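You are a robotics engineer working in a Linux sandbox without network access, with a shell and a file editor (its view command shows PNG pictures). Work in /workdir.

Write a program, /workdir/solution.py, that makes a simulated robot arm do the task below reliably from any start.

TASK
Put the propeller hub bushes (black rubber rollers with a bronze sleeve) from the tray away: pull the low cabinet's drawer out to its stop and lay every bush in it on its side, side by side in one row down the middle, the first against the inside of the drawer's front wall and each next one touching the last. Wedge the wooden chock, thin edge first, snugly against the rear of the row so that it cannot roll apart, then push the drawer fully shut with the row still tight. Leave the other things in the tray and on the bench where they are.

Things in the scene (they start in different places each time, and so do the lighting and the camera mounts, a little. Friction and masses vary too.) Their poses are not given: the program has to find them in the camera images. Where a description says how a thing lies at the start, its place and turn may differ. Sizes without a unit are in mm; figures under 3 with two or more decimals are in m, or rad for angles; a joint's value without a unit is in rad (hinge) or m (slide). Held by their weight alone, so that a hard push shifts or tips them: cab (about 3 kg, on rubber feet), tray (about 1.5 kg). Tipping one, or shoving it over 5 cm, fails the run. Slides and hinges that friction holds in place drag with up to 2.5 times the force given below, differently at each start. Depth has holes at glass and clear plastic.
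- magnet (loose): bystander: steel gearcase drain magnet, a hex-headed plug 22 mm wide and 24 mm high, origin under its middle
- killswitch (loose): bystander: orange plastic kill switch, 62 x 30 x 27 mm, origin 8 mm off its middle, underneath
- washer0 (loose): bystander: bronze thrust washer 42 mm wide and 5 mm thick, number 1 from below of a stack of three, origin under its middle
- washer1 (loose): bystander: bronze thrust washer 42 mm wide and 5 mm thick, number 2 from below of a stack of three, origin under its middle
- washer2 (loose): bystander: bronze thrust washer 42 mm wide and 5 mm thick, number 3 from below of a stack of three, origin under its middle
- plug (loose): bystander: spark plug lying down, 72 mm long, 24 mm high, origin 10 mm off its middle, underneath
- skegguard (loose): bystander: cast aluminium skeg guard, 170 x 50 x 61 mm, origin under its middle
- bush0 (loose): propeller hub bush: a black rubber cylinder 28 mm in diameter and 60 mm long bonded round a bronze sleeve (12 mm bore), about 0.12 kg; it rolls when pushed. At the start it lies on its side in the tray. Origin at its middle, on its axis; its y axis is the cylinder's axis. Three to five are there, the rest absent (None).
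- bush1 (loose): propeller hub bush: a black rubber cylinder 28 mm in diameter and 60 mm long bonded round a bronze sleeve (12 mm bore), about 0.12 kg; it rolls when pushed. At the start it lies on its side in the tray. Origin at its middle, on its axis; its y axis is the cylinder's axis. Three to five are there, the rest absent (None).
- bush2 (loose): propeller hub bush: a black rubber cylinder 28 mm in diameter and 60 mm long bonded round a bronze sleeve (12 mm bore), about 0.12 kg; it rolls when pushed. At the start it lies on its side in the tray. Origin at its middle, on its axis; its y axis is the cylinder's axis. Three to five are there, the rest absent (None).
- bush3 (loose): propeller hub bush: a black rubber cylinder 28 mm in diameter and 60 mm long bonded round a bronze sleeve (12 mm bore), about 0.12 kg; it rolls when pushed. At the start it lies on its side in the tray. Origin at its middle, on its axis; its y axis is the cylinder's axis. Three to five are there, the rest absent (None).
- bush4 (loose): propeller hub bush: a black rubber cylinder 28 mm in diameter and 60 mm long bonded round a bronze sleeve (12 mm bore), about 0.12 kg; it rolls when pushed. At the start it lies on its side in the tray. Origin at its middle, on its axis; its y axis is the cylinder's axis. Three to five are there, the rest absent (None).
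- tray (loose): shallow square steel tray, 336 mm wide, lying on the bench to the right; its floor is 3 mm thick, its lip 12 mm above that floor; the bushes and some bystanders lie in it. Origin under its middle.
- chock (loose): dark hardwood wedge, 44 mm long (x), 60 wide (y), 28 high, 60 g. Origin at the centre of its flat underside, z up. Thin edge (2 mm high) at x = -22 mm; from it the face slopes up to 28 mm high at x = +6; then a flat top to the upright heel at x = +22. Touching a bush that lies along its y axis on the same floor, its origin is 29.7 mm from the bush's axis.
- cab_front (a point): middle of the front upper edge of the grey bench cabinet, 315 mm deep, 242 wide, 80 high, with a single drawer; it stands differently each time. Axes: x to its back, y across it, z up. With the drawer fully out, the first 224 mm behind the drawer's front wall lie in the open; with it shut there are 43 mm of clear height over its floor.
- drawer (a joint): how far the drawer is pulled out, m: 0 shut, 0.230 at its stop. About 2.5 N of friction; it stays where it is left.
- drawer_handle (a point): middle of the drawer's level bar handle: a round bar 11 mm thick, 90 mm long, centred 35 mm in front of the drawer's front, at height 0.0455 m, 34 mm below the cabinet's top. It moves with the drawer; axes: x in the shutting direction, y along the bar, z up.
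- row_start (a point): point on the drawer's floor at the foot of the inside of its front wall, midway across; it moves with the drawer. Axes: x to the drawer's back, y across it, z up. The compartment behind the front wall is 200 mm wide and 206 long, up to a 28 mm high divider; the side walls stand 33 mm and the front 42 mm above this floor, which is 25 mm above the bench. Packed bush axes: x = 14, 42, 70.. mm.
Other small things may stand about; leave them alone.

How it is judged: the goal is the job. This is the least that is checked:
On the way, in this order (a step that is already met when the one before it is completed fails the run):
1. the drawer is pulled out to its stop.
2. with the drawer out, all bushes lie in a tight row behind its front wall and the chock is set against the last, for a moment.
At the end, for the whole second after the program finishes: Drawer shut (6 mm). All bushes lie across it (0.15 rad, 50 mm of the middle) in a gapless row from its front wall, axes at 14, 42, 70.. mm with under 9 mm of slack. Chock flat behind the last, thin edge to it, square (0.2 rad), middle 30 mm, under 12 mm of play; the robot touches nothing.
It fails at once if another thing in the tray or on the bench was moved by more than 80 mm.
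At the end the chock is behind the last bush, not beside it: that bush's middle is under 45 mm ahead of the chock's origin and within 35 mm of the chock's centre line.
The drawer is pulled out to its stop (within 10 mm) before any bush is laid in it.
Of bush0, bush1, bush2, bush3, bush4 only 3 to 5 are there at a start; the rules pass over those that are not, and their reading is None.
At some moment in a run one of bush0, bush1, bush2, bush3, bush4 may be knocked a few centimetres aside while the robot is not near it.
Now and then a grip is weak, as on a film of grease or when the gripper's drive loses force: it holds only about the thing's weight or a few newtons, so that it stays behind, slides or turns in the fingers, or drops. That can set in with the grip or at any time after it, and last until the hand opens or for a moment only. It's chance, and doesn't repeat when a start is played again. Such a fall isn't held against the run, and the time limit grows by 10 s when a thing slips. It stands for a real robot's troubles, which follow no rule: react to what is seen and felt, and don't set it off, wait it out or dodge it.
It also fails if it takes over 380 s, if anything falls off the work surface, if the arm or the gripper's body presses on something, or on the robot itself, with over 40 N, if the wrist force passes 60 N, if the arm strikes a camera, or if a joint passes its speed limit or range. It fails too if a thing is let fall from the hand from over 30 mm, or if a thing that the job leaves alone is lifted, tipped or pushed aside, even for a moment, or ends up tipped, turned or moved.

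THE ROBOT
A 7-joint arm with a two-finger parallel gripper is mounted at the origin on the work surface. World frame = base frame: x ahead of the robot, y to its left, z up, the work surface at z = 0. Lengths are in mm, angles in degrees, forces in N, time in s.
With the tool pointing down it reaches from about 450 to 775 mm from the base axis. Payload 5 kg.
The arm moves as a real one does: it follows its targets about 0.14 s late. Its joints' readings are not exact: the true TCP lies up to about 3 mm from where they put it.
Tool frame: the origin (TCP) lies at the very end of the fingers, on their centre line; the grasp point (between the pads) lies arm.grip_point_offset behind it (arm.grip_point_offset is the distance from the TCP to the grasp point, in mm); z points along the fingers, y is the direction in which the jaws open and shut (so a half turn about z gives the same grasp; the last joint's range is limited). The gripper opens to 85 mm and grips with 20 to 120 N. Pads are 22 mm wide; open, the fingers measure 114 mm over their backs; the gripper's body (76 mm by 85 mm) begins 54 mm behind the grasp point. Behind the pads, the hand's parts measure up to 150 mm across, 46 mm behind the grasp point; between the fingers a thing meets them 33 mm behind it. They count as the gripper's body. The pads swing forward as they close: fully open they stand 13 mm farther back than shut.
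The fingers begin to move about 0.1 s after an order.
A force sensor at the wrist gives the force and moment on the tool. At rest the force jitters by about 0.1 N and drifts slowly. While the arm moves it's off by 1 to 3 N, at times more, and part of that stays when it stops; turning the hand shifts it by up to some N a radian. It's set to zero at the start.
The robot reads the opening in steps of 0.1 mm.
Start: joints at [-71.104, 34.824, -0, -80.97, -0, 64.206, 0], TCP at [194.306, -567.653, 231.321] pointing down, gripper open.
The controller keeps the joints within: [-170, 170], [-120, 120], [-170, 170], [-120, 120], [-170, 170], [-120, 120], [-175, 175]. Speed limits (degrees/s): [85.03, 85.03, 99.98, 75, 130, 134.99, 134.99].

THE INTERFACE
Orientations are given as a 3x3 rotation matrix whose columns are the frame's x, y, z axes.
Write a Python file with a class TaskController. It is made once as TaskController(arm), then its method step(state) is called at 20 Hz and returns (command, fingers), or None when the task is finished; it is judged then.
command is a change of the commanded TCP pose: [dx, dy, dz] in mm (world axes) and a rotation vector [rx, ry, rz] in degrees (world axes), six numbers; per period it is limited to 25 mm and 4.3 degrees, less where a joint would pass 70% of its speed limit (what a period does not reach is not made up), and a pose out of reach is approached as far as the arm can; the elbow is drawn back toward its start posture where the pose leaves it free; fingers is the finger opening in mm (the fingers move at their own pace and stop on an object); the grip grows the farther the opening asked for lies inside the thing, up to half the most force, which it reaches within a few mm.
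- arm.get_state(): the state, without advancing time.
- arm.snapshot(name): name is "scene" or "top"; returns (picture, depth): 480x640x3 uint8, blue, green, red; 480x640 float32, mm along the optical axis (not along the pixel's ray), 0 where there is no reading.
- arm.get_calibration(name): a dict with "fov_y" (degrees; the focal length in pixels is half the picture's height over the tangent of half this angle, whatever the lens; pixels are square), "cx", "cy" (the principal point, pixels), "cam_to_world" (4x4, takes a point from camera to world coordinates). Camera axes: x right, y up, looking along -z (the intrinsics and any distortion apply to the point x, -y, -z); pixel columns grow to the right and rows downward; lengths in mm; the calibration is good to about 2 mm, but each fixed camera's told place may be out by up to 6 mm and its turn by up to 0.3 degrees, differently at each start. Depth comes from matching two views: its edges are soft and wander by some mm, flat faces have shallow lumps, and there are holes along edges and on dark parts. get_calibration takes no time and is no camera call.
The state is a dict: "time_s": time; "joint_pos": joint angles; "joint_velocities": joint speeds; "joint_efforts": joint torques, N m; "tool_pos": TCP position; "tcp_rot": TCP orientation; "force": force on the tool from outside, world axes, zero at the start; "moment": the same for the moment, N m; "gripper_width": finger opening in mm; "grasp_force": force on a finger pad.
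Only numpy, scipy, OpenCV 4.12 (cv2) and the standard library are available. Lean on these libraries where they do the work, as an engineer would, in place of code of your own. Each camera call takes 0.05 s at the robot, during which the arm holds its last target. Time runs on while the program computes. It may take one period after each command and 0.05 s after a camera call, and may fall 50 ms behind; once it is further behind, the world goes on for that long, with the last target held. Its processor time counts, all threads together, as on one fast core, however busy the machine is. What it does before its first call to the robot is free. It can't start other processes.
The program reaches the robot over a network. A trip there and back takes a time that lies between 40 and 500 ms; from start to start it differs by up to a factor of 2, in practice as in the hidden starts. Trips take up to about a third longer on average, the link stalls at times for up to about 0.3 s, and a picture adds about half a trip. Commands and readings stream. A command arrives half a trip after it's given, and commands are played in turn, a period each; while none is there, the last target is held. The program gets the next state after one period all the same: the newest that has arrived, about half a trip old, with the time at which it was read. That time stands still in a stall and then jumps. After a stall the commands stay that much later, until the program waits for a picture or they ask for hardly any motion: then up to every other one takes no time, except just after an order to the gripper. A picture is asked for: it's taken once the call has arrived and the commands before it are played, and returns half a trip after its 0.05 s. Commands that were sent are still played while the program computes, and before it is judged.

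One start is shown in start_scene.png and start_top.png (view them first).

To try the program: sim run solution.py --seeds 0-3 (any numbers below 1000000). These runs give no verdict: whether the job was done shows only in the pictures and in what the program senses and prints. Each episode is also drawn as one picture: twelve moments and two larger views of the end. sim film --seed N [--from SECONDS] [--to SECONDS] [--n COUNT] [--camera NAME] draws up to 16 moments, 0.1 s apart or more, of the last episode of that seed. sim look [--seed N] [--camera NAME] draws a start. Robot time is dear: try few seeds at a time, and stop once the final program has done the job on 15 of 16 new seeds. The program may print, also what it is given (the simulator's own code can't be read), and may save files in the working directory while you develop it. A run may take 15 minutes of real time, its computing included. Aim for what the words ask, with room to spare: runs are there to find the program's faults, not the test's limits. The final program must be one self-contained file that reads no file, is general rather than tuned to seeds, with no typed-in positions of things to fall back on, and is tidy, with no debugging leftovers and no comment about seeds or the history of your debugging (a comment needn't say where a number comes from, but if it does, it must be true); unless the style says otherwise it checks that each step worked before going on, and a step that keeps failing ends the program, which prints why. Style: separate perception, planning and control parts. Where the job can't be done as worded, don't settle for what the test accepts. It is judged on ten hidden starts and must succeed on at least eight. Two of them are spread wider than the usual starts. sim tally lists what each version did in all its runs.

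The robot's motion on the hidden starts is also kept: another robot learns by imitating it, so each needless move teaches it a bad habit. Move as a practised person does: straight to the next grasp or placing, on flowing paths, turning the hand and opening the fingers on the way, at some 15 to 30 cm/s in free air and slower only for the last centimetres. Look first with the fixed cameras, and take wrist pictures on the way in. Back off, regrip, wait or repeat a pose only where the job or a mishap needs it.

View /workdir/start_scene.png

View /workdir/start_top.png

```bash
cd /workdir; ls -la; sim --help; sim run --help; sim look --help; sim film --help; nproc; python3 -V
```

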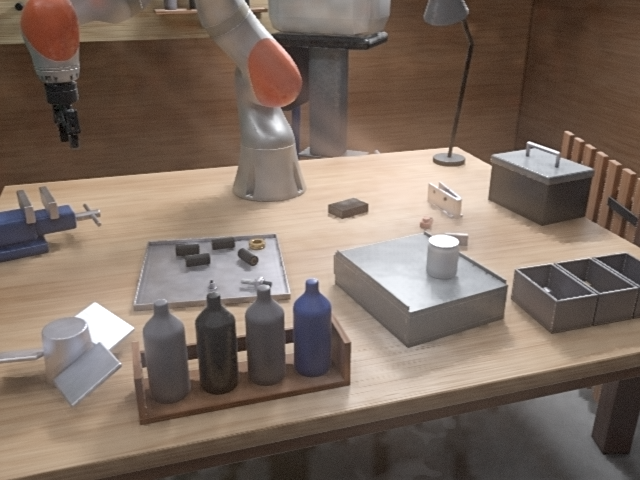

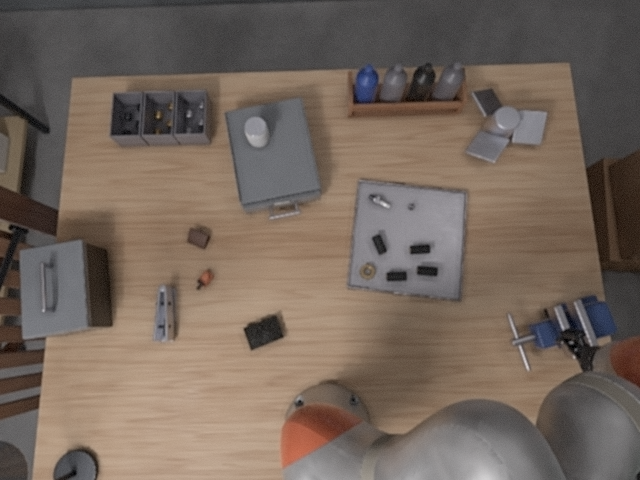

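```text
total 828
drwxr-xr-x  3 agent agent   4096 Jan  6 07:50 .
drwxr-xr-x 23 root  root    4096 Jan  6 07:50 ..
drwxr-xr-x  2 agent agent   4096 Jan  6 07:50 pics
-rw-r--r--  1 agent agent 414640 Jan  1  1970 start_scene.png
-rw-r--r--  1 agent agent 416719 Jan  1  1970 start_top.png
usage: sim [-h] {run,look,film,tally} ...

positional arguments:
  {run,look,film,tally}

options:
  -h, --help            show this help message and exit
usage: sim run [-h] [--seeds SEEDS] [--film] program

positional arguments:
  program

options:
  -h, --help     show this help message and exit
  --seeds SEEDS
  --film
usage: sim look [-h] [--seed SEED] [--camera CAMERA]

options:
  -h, --help       show this help message and exit
  --seed SEED
  --camera CAMERA
usage: sim film [-h] [--seed SEED] [--from START] [--to STOP] [--n N]
                [--camera CAMERA]

options:
  -h, --help       show this help message and exit
  --seed SEED
  --from START
  --to STOP
  --n N
  --camera CAMERA
4
Python 3.13.15
```

```bash
cd /workdir; mkdir -p data dev; cat > dev/dump.py <<'E'
import numpy as np, pickle, time, os
class TaskController:
    def __init__(s, arm):
        s.arm=arm
        d={'state':arm.get_state(),'gpo':arm.grip_point_offset}
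        for n in ('top','scene'):
            d[n]=[arm.snapshot(n) for _ in range(3)]
            d[n+'_cal']=arm.get_calibration(n)
        print(d['state'],d['gpo'],d['top_cal'],d['scene_cal'],arm.get_state()['time_s'], dir(arm))
        pickle.dump(d,open('/workdir/data/d_%d.pkl'%time.time_ns(),'wb'))
    def step(s,st): return None
E
time sim run dev/dump.py --seeds 0-1; ls data pics
```

```text
seed 0: ran (3.23 s)
  peaks (forces smoothed over 0.04 s; joint_speed as a share of its limit): {'wrist_N': 0.02, 'joint_speed': 0.0}
  printed:
    {'time_s': 0.0, 'joint_pos': array([-7.11042046e+01,  3.48243013e+01,  2.72258025e-04, -8.09703266e+01,
            4.37635376e-07,  6.42053150e+01,  2.74971319e-04]), 'joint_velocities': array([-0.05484512, -0.00246636, -0.02173085,  0.05419274, -0.00186625,
            0.10694494, -0.00153557]), 'joint_efforts': array([-2.92814837e-02, -5.81711423e+01, -4.25163203e-01,  2.38529200e+01,
           -6.46322479e-01,  1.55535805e-02,  2.87056227e-02]), 'tool_pos': array([ 194.30812849, -567.65522191,  231.3222979 ]), 'tcp_rot': array([[ 3.23847136e-01, -9.46109419e-01,  2.89650881e-06],
           [-9.46109419e-01, -3.23847136e-01, -6.16387186e-08],
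           [ 9.96343053e-07, -2.72045274e-06, -1.00000000e+00]]), 'force': array([0., 0., 0.]), 'moment': array([-0.00359043, -0.00232242, -0.00540057]), 'grasp_force': 0.0, 'gripper_width': 85.455} 18.700000000000003 {'fov_y': 58.546401706611086, 'cx': 319.3493679897503, 'cy': 238.9574017661499, 'cam_to_world': array([[ 1.08732536e-02,  9.81709082e-01, -1.90076436e-01,
             2.87542458e+02],
           [-9.99940417e-01,  1.08587903e-02, -1.11761754e-03,
            -3.93406879e+00],
           [ 9.66824861e-04,  1.90077263e-01,  9.81768659e-01,
             1.27406470e+03],
           [ 0.00000000e+00,  0.00000000e+00,  0.00000000e+00,
             1.00000000e+00]])} {'fov_y': 41.441482678445645, 'cx': 323.12260289015313, 'cy': 232.49213330268282, 'cam_to_world': array([[ 2.89916257e-01, -3.77767001e-01,  8.79341036e-01,
             1.90885934e+03],
           [ 9.57025058e-01,  1.07535958e-01, -2.69330756e-01,
            -4.33575666e+02],
           [ 7.18349142e-03,  9.19634770e-01,  3.92708909e-01,
             6.95709581e+02],
           [ 0.00000000e+00,  0.00000000e+00,  0.00000000e+00,
             1.00000000e+00]])} 1.8417 ['PlanningError', '__class__', '__delattr__', '__dict__', '__dir__', '__doc__', '__eq__', '__format__', '__ge__', '__getattribute__', '__getstate__', '__gt__', '__hash__', '__init__', '__init_subclass__', '__le__', '__lt__', '__module__', '__ne__', '__new__', '__reduce__', '__reduce_ex__', '__repr__', '__setattr__', '__sizeof__', '__str__', '__subclasshook__', '__weakref__', 'get_calibration', 'get_state', 'grip_point_offset', 'snapshot']
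seed 1: ran (3.44 s, 0.13 s of it while the program computed)
  peaks (forces smoothed over 0.04 s; joint_speed as a share of its limit): {'wrist_N': 0.02, 'joint_speed': 0.0}
  printed:
    {'time_s': 0.0, 'joint_pos': array([-7.11040311e+01,  3.48244604e+01,  3.02220107e-05, -8.09704993e+01,
            4.94644144e-05,  6.42057741e+01, -6.80701853e-05]), 'joint_velocities': array([-0.04952986,  0.0110325 ,  0.04761706,  0.08563756,  0.00269641,
            0.07935458,  0.008878  ]), 'joint_efforts': array([-2.50981898e-02, -5.81400147e+01, -4.10198993e-01,  2.38899740e+01,
           -6.18594337e-01,  2.75087901e-02,  2.82182470e-02]), 'tool_pos': array([ 194.30644915, -567.65137486,  231.31954647]), 'tcp_rot': array([[ 3.23852033e-01, -9.46107743e-01, -3.12712566e-06],
           [-9.46107743e-01, -3.23852033e-01,  1.24659637e-05],
           [-1.28068708e-05, -1.07852989e-06, -1.00000000e+00]]), 'force': array([0., 0., 0.]), 'moment': array([ 0.00532934, -0.01219328,  0.0036075 ]), 'grasp_force': 0.0, 'gripper_width': 85.455} 18.700000000000003 {'fov_y': 58.546401706611086, 'cx': 319.3493679897503, 'cy': 238.9574017661499, 'cam_to_world': array([[ 1.40877799e-02,  9.80584137e-01, -1.95592140e-01,
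             2.86902016e+02],
           [-9.99573451e-01,  1.88157754e-02,  2.23356628e-02,
             1.67419043e+01],
           [ 2.55822144e-02,  1.95194050e-01,  9.80430942e-01,
             1.25595241e+03],
           [ 0.00000000e+00,  0.00000000e+00,  0.00000000e+00,
             1.00000000e+00]])} {'fov_y': 41.441482678445645, 'cx': 323.12260289015313, 'cy': 232.49213330268282, 'cam_to_world': array([[ 2.92363644e-01, -3.88492313e-01,  8.73840502e-01,
             1.89301018e+03],
           [ 9.56138747e-01,  1.35900825e-01, -2.59479599e-01,
            -4.12827599e+02],
           [-1.79498159e-02,  9.11375164e-01,  4.11185014e-01,
             6.96147632e+02],
           [ 0.00000000e+00,  0.00000000e+00,  0.00000000e+00,
             1.00000000e+00]])} 2.0417 ['PlanningError', '__class__', '__delattr__', '__dict__', '__dir__', '__doc__', '__eq__', '__format__', '__ge__', '__getattribute__', '__getstate__', '__gt__', '__hash__', '__init__', '__init_subclass__', '__le__', '__lt__', '__module__', '__ne__', '__new__', '__reduce__', '__reduce_ex__', '__repr__', '__setattr__', '__sizeof__', '__str__', '__subclasshook__', '__weakref__', 'get_calibration', 'get_state', 'grip_point_offset', 'snapshot']
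2 run
data:
d_1799221913312383237.pkl
d_1799221914290223990.pkl

pics:

real	0m30.864s
user	0m0.032s
sys	0m0.013s
```

```bash
cd /workdir; time sim run dev/dump.py --seeds 2-11 | grep -c ran; ls data pics; cat > dev/c.py <<'E'
import numpy as np, pickle, glob, cv2
F=sorted(glob.glob('/workdir/data/d_*.pkl'))
def load(i): return pickle.load(open(F[i],'rb'))
def cloud(dep,cal):
    f=240/np.tan(np.radians(cal['fov_y'])/2)
    v,u=np.mgrid[:480,:640]
    p=np.stack([(u-cal['cx'])/f*dep,-(v-cal['cy'])/f*dep,-dep],-1)
    T=cal['cam_to_world'];return p@T[:3,:3].T+T[:3,3]
E
cd dev; python3 -c "
from c import *
for n in ('top','scene'):
  ims=[load(i)[n][0][0] for i in range(12)]
  cv2.imwrite('/workdir/pics/all_%s.png'%n,np.vstack([np.hstack(ims[i:i+3]) for i in range(0,12,3)]))
"
```

View /workdir/pics/all_top.png

View /workdir/pics/all_scene.png

```text
10
data:
d_1799221913312383237.pkl
d_1799221914290223990.pkl
d_1799221960158751937.pkl
d_1799221960987446278.pkl
d_1799221961403183467.pkl
d_1799221961669507546.pkl
d_1799221977866019824.pkl
d_1799221979307867030.pkl
d_1799221981814650430.pkl
d_1799221983277193594.pkl
d_1799221989339998238.pkl
d_1799221990606237989.pkl

pics:

real	1m8.468s
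user	0m0.040s
sys	0m0.012s
```

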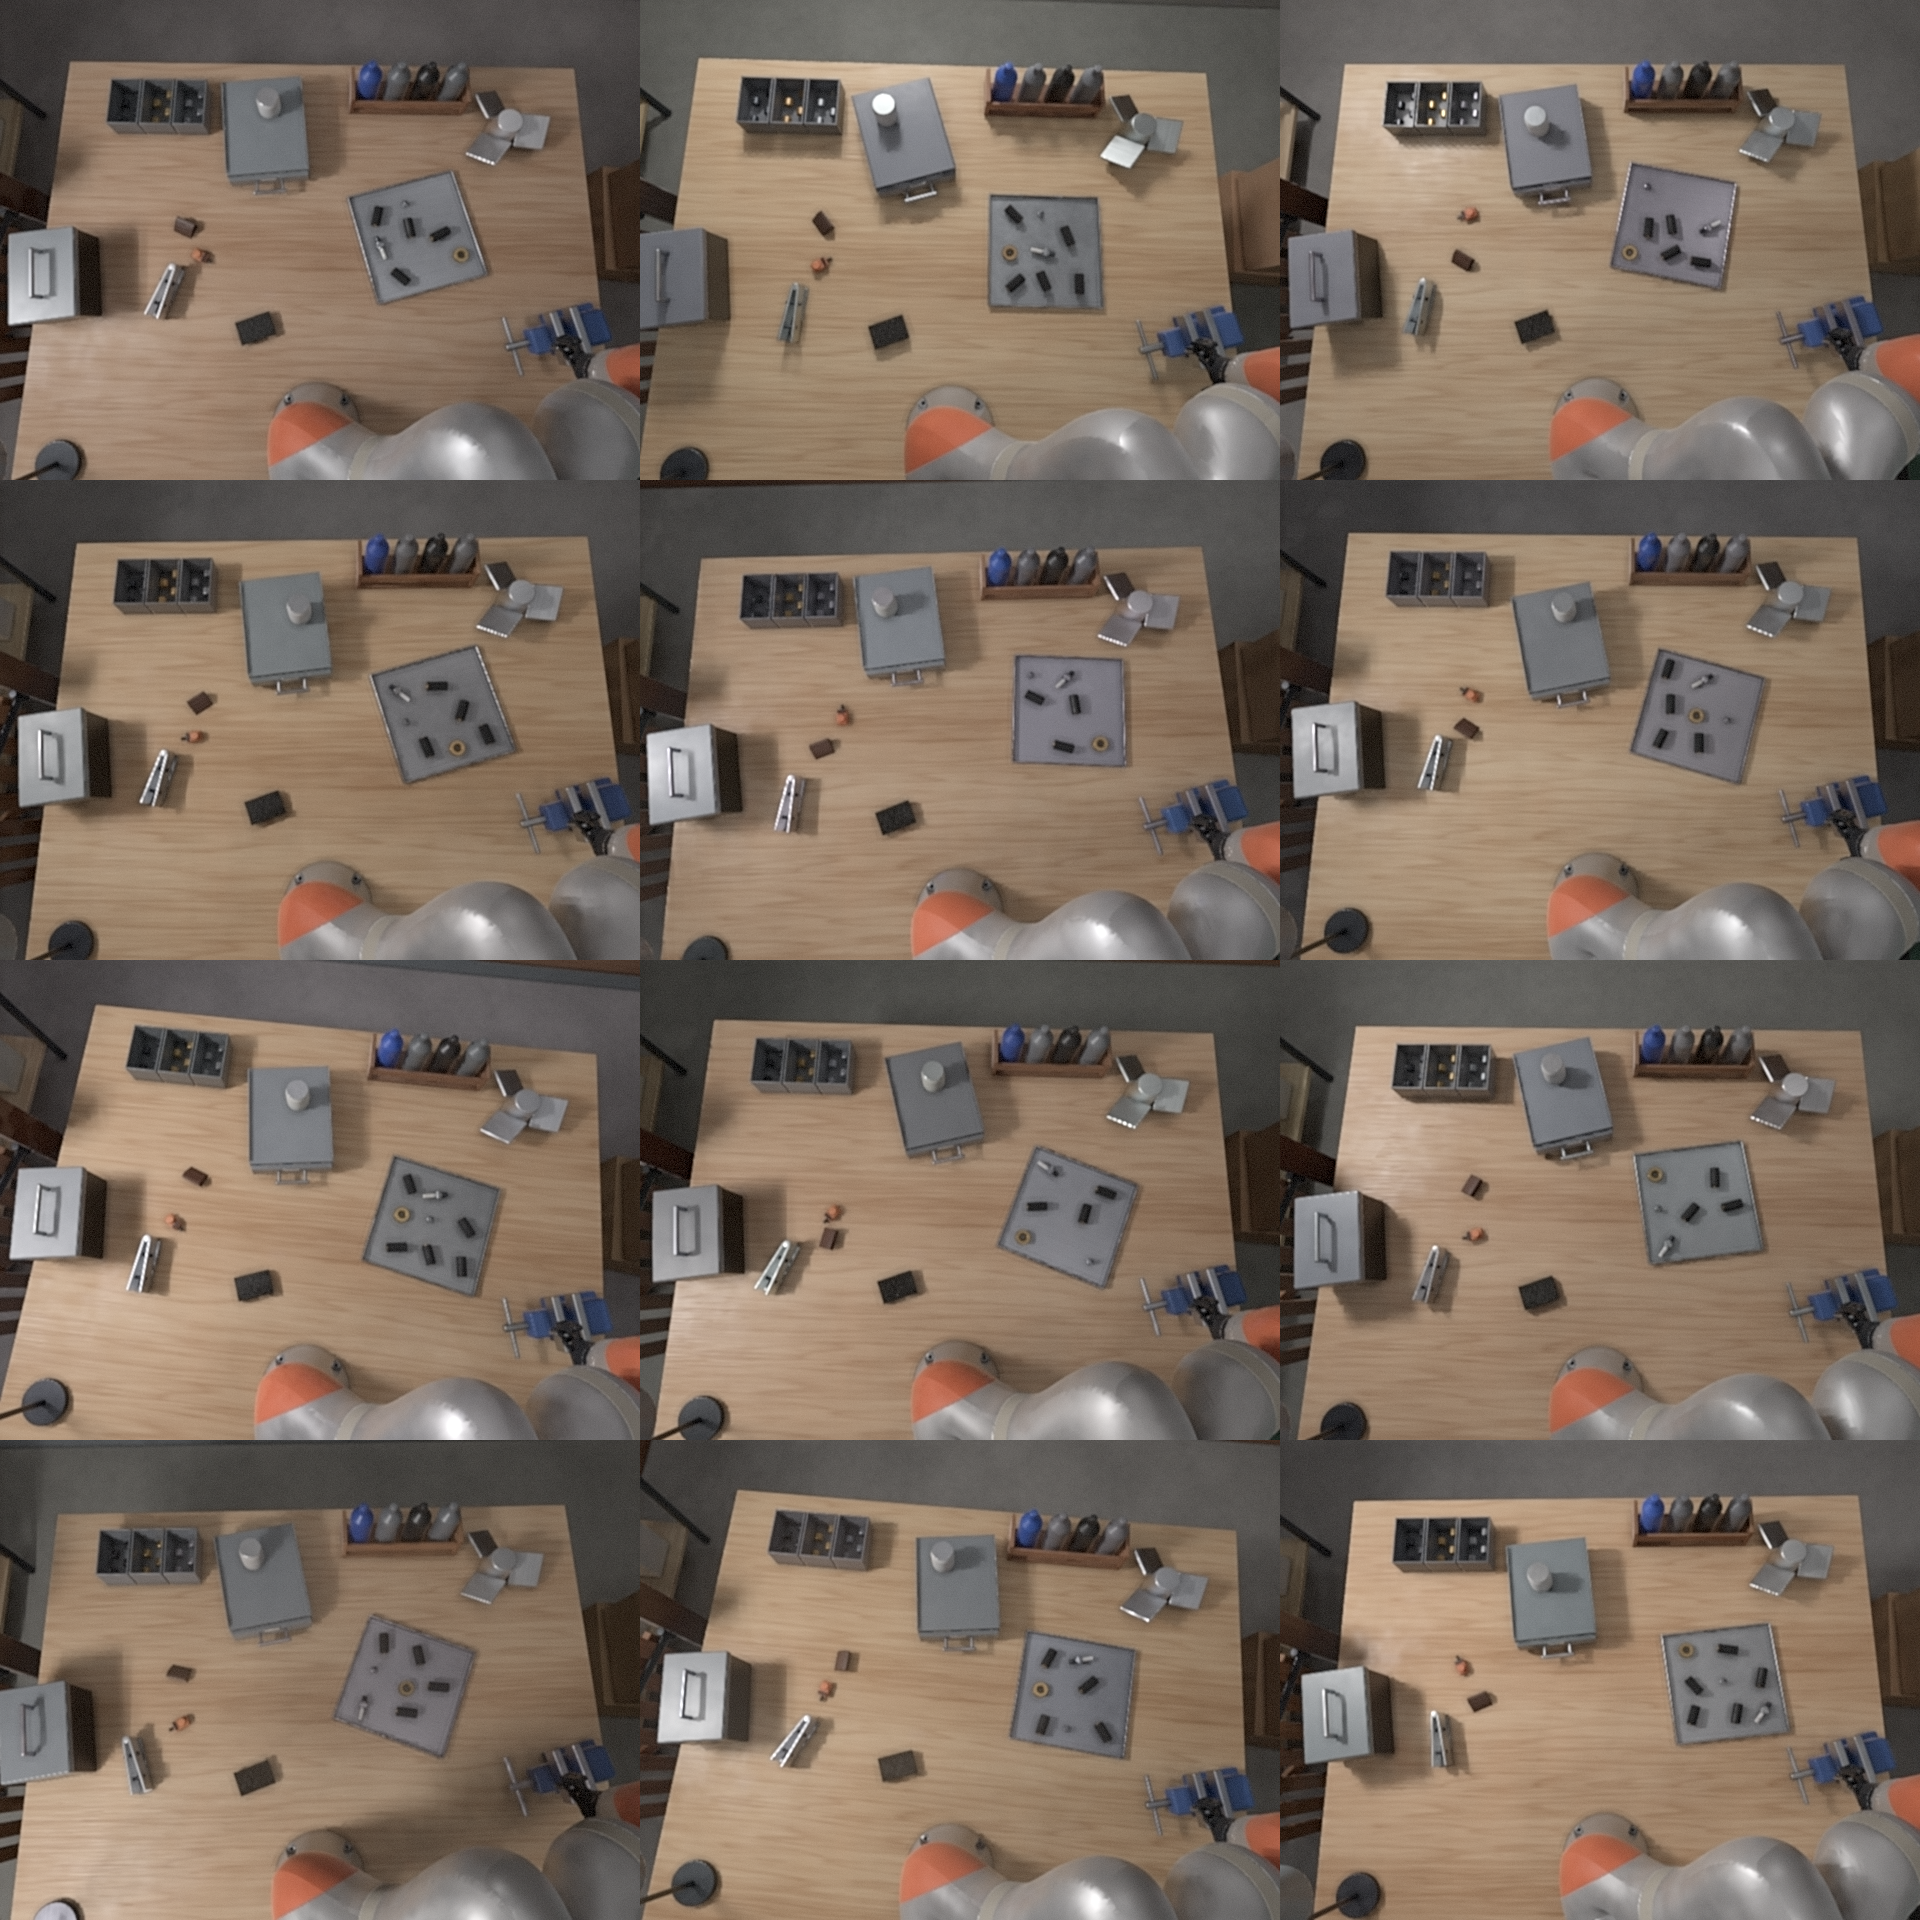

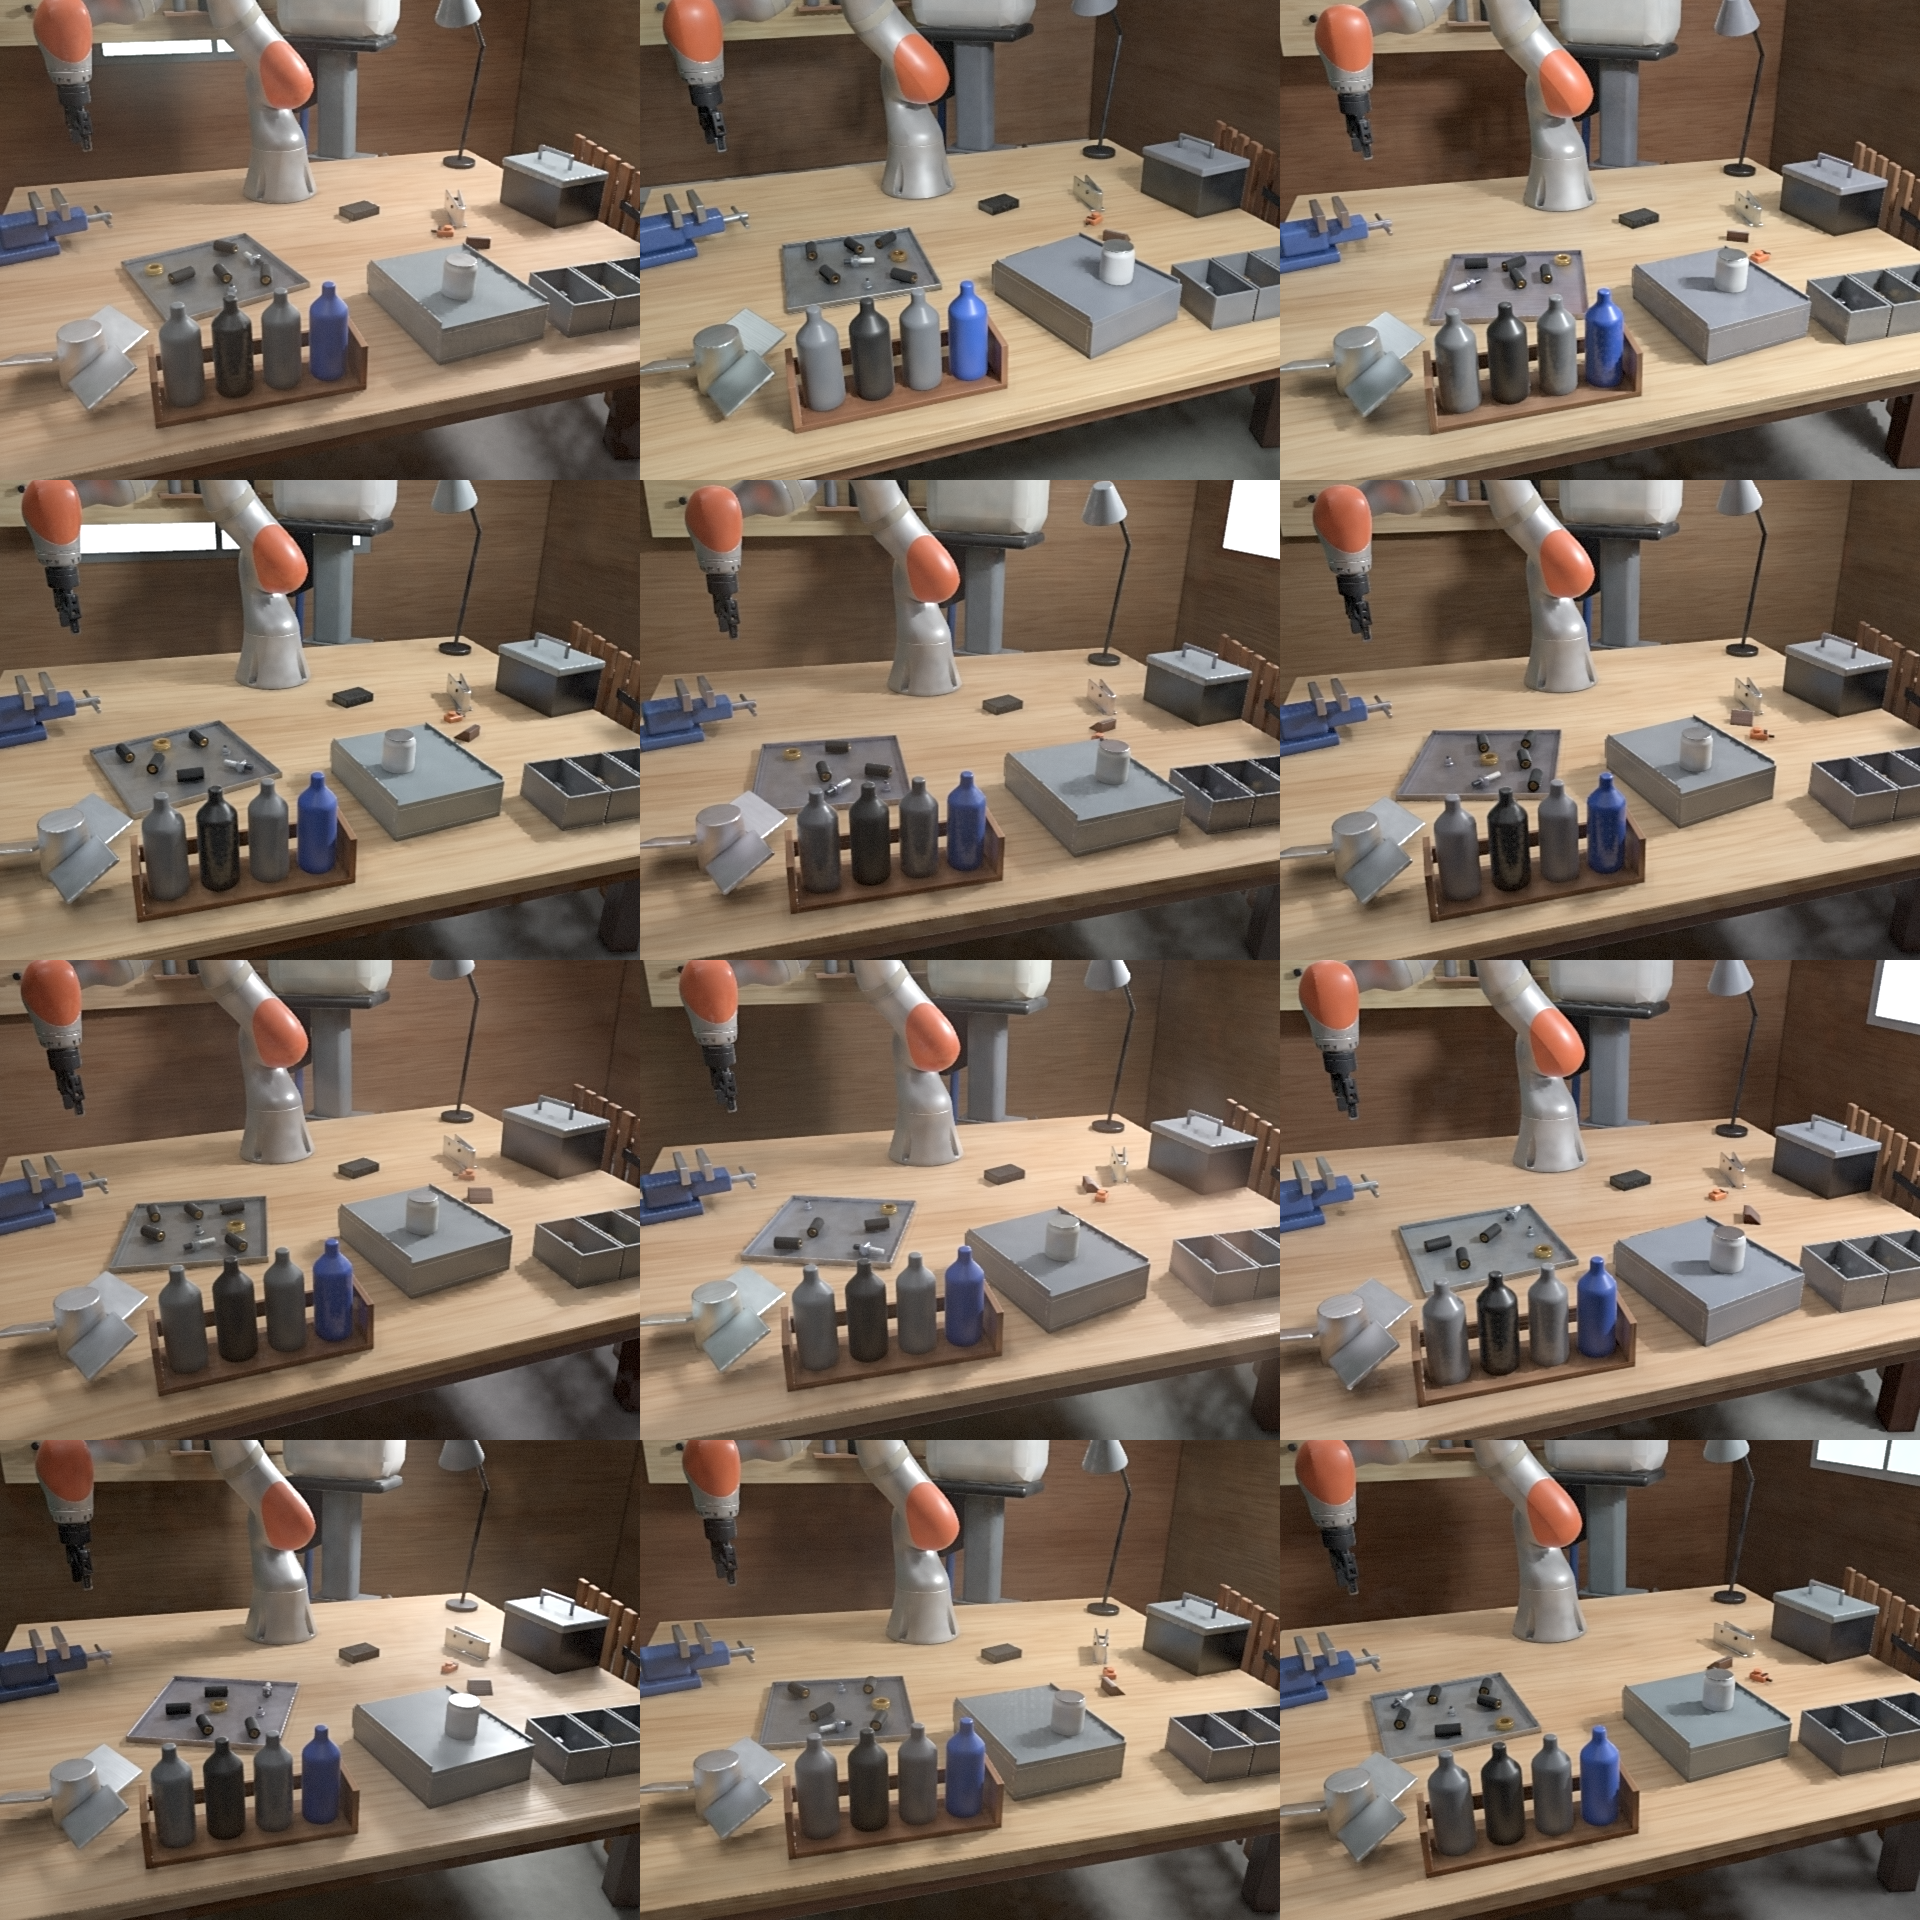

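```bash
cd /workdir/dev; cat >> c.py <<'E'
def proj(P,cal):
    f=240/np.tan(np.radians(cal['fov_y'])/2);T=cal['cam_to_world']
    p=(P-T[:3,3])@T[:3,:3]
    return np.stack([cal['cx']+f*p[...,0]/-p[...,2],cal['cy']-f*p[...,1]/-p[...,2]],-1)
E
python3 -c "
from c import *
rows=[]
for i in (0,1):
  d=load(i)
  im,dep=d['top'][0]
  P=cloud(dep,d['top_cal'])
  z=P[...,2]
  c=cv2.applyColorMap(np.clip((z+10)*255/110,0,255).astype('u1'),cv2.COLORMAP_TURBO);c[dep==0]=0
  s=(slice(60,350),slice(130,510))
  rows.append(np.hstack([cv2.resize(a[s],None,fx=2.6,fy=2.6,interpolation=cv2.INTER_NEAREST) for a in (im,c)]))
  print(np.std((d['top'][1][1]-dep)[300:370,300:480]), np.std(z[310:370,300:480]),np.mean(z[310:370,300:480]), np.std(d['top'][1][0].astype(float)-im))
cv2.imwrite('../pics/a.png',np.vstack(rows))
rows=[]
for i in (0,1):
  d=load(i)
  im,dep=d['scene'][0]
  P=cloud(dep,d['scene_cal'])
  z=P[...,2]
  c=cv2.applyColorMap(np.clip((z+10)*255/110,0,255).astype('u1'),cv2.COLORMAP_TURBO);c[dep==0]=0
  s=(slice(170,380),slice(110,560))
  rows.append(np.hstack([cv2.resize(a[s],None,fx=2.2,fy=2.2,interpolation=cv2.INTER_NEAREST) for a in (im,c)]))
cv2.imwrite('../pics/b.png',np.vstack(rows))
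"
```

View /workdir/pics/a.png

View /workdir/pics/b.png

```text
108.161896 80.78768989769644 11.716291514284725 3.7020802506042605
108.970955 86.30665697756704 3.7223188441107857 3.2612601560432144
```

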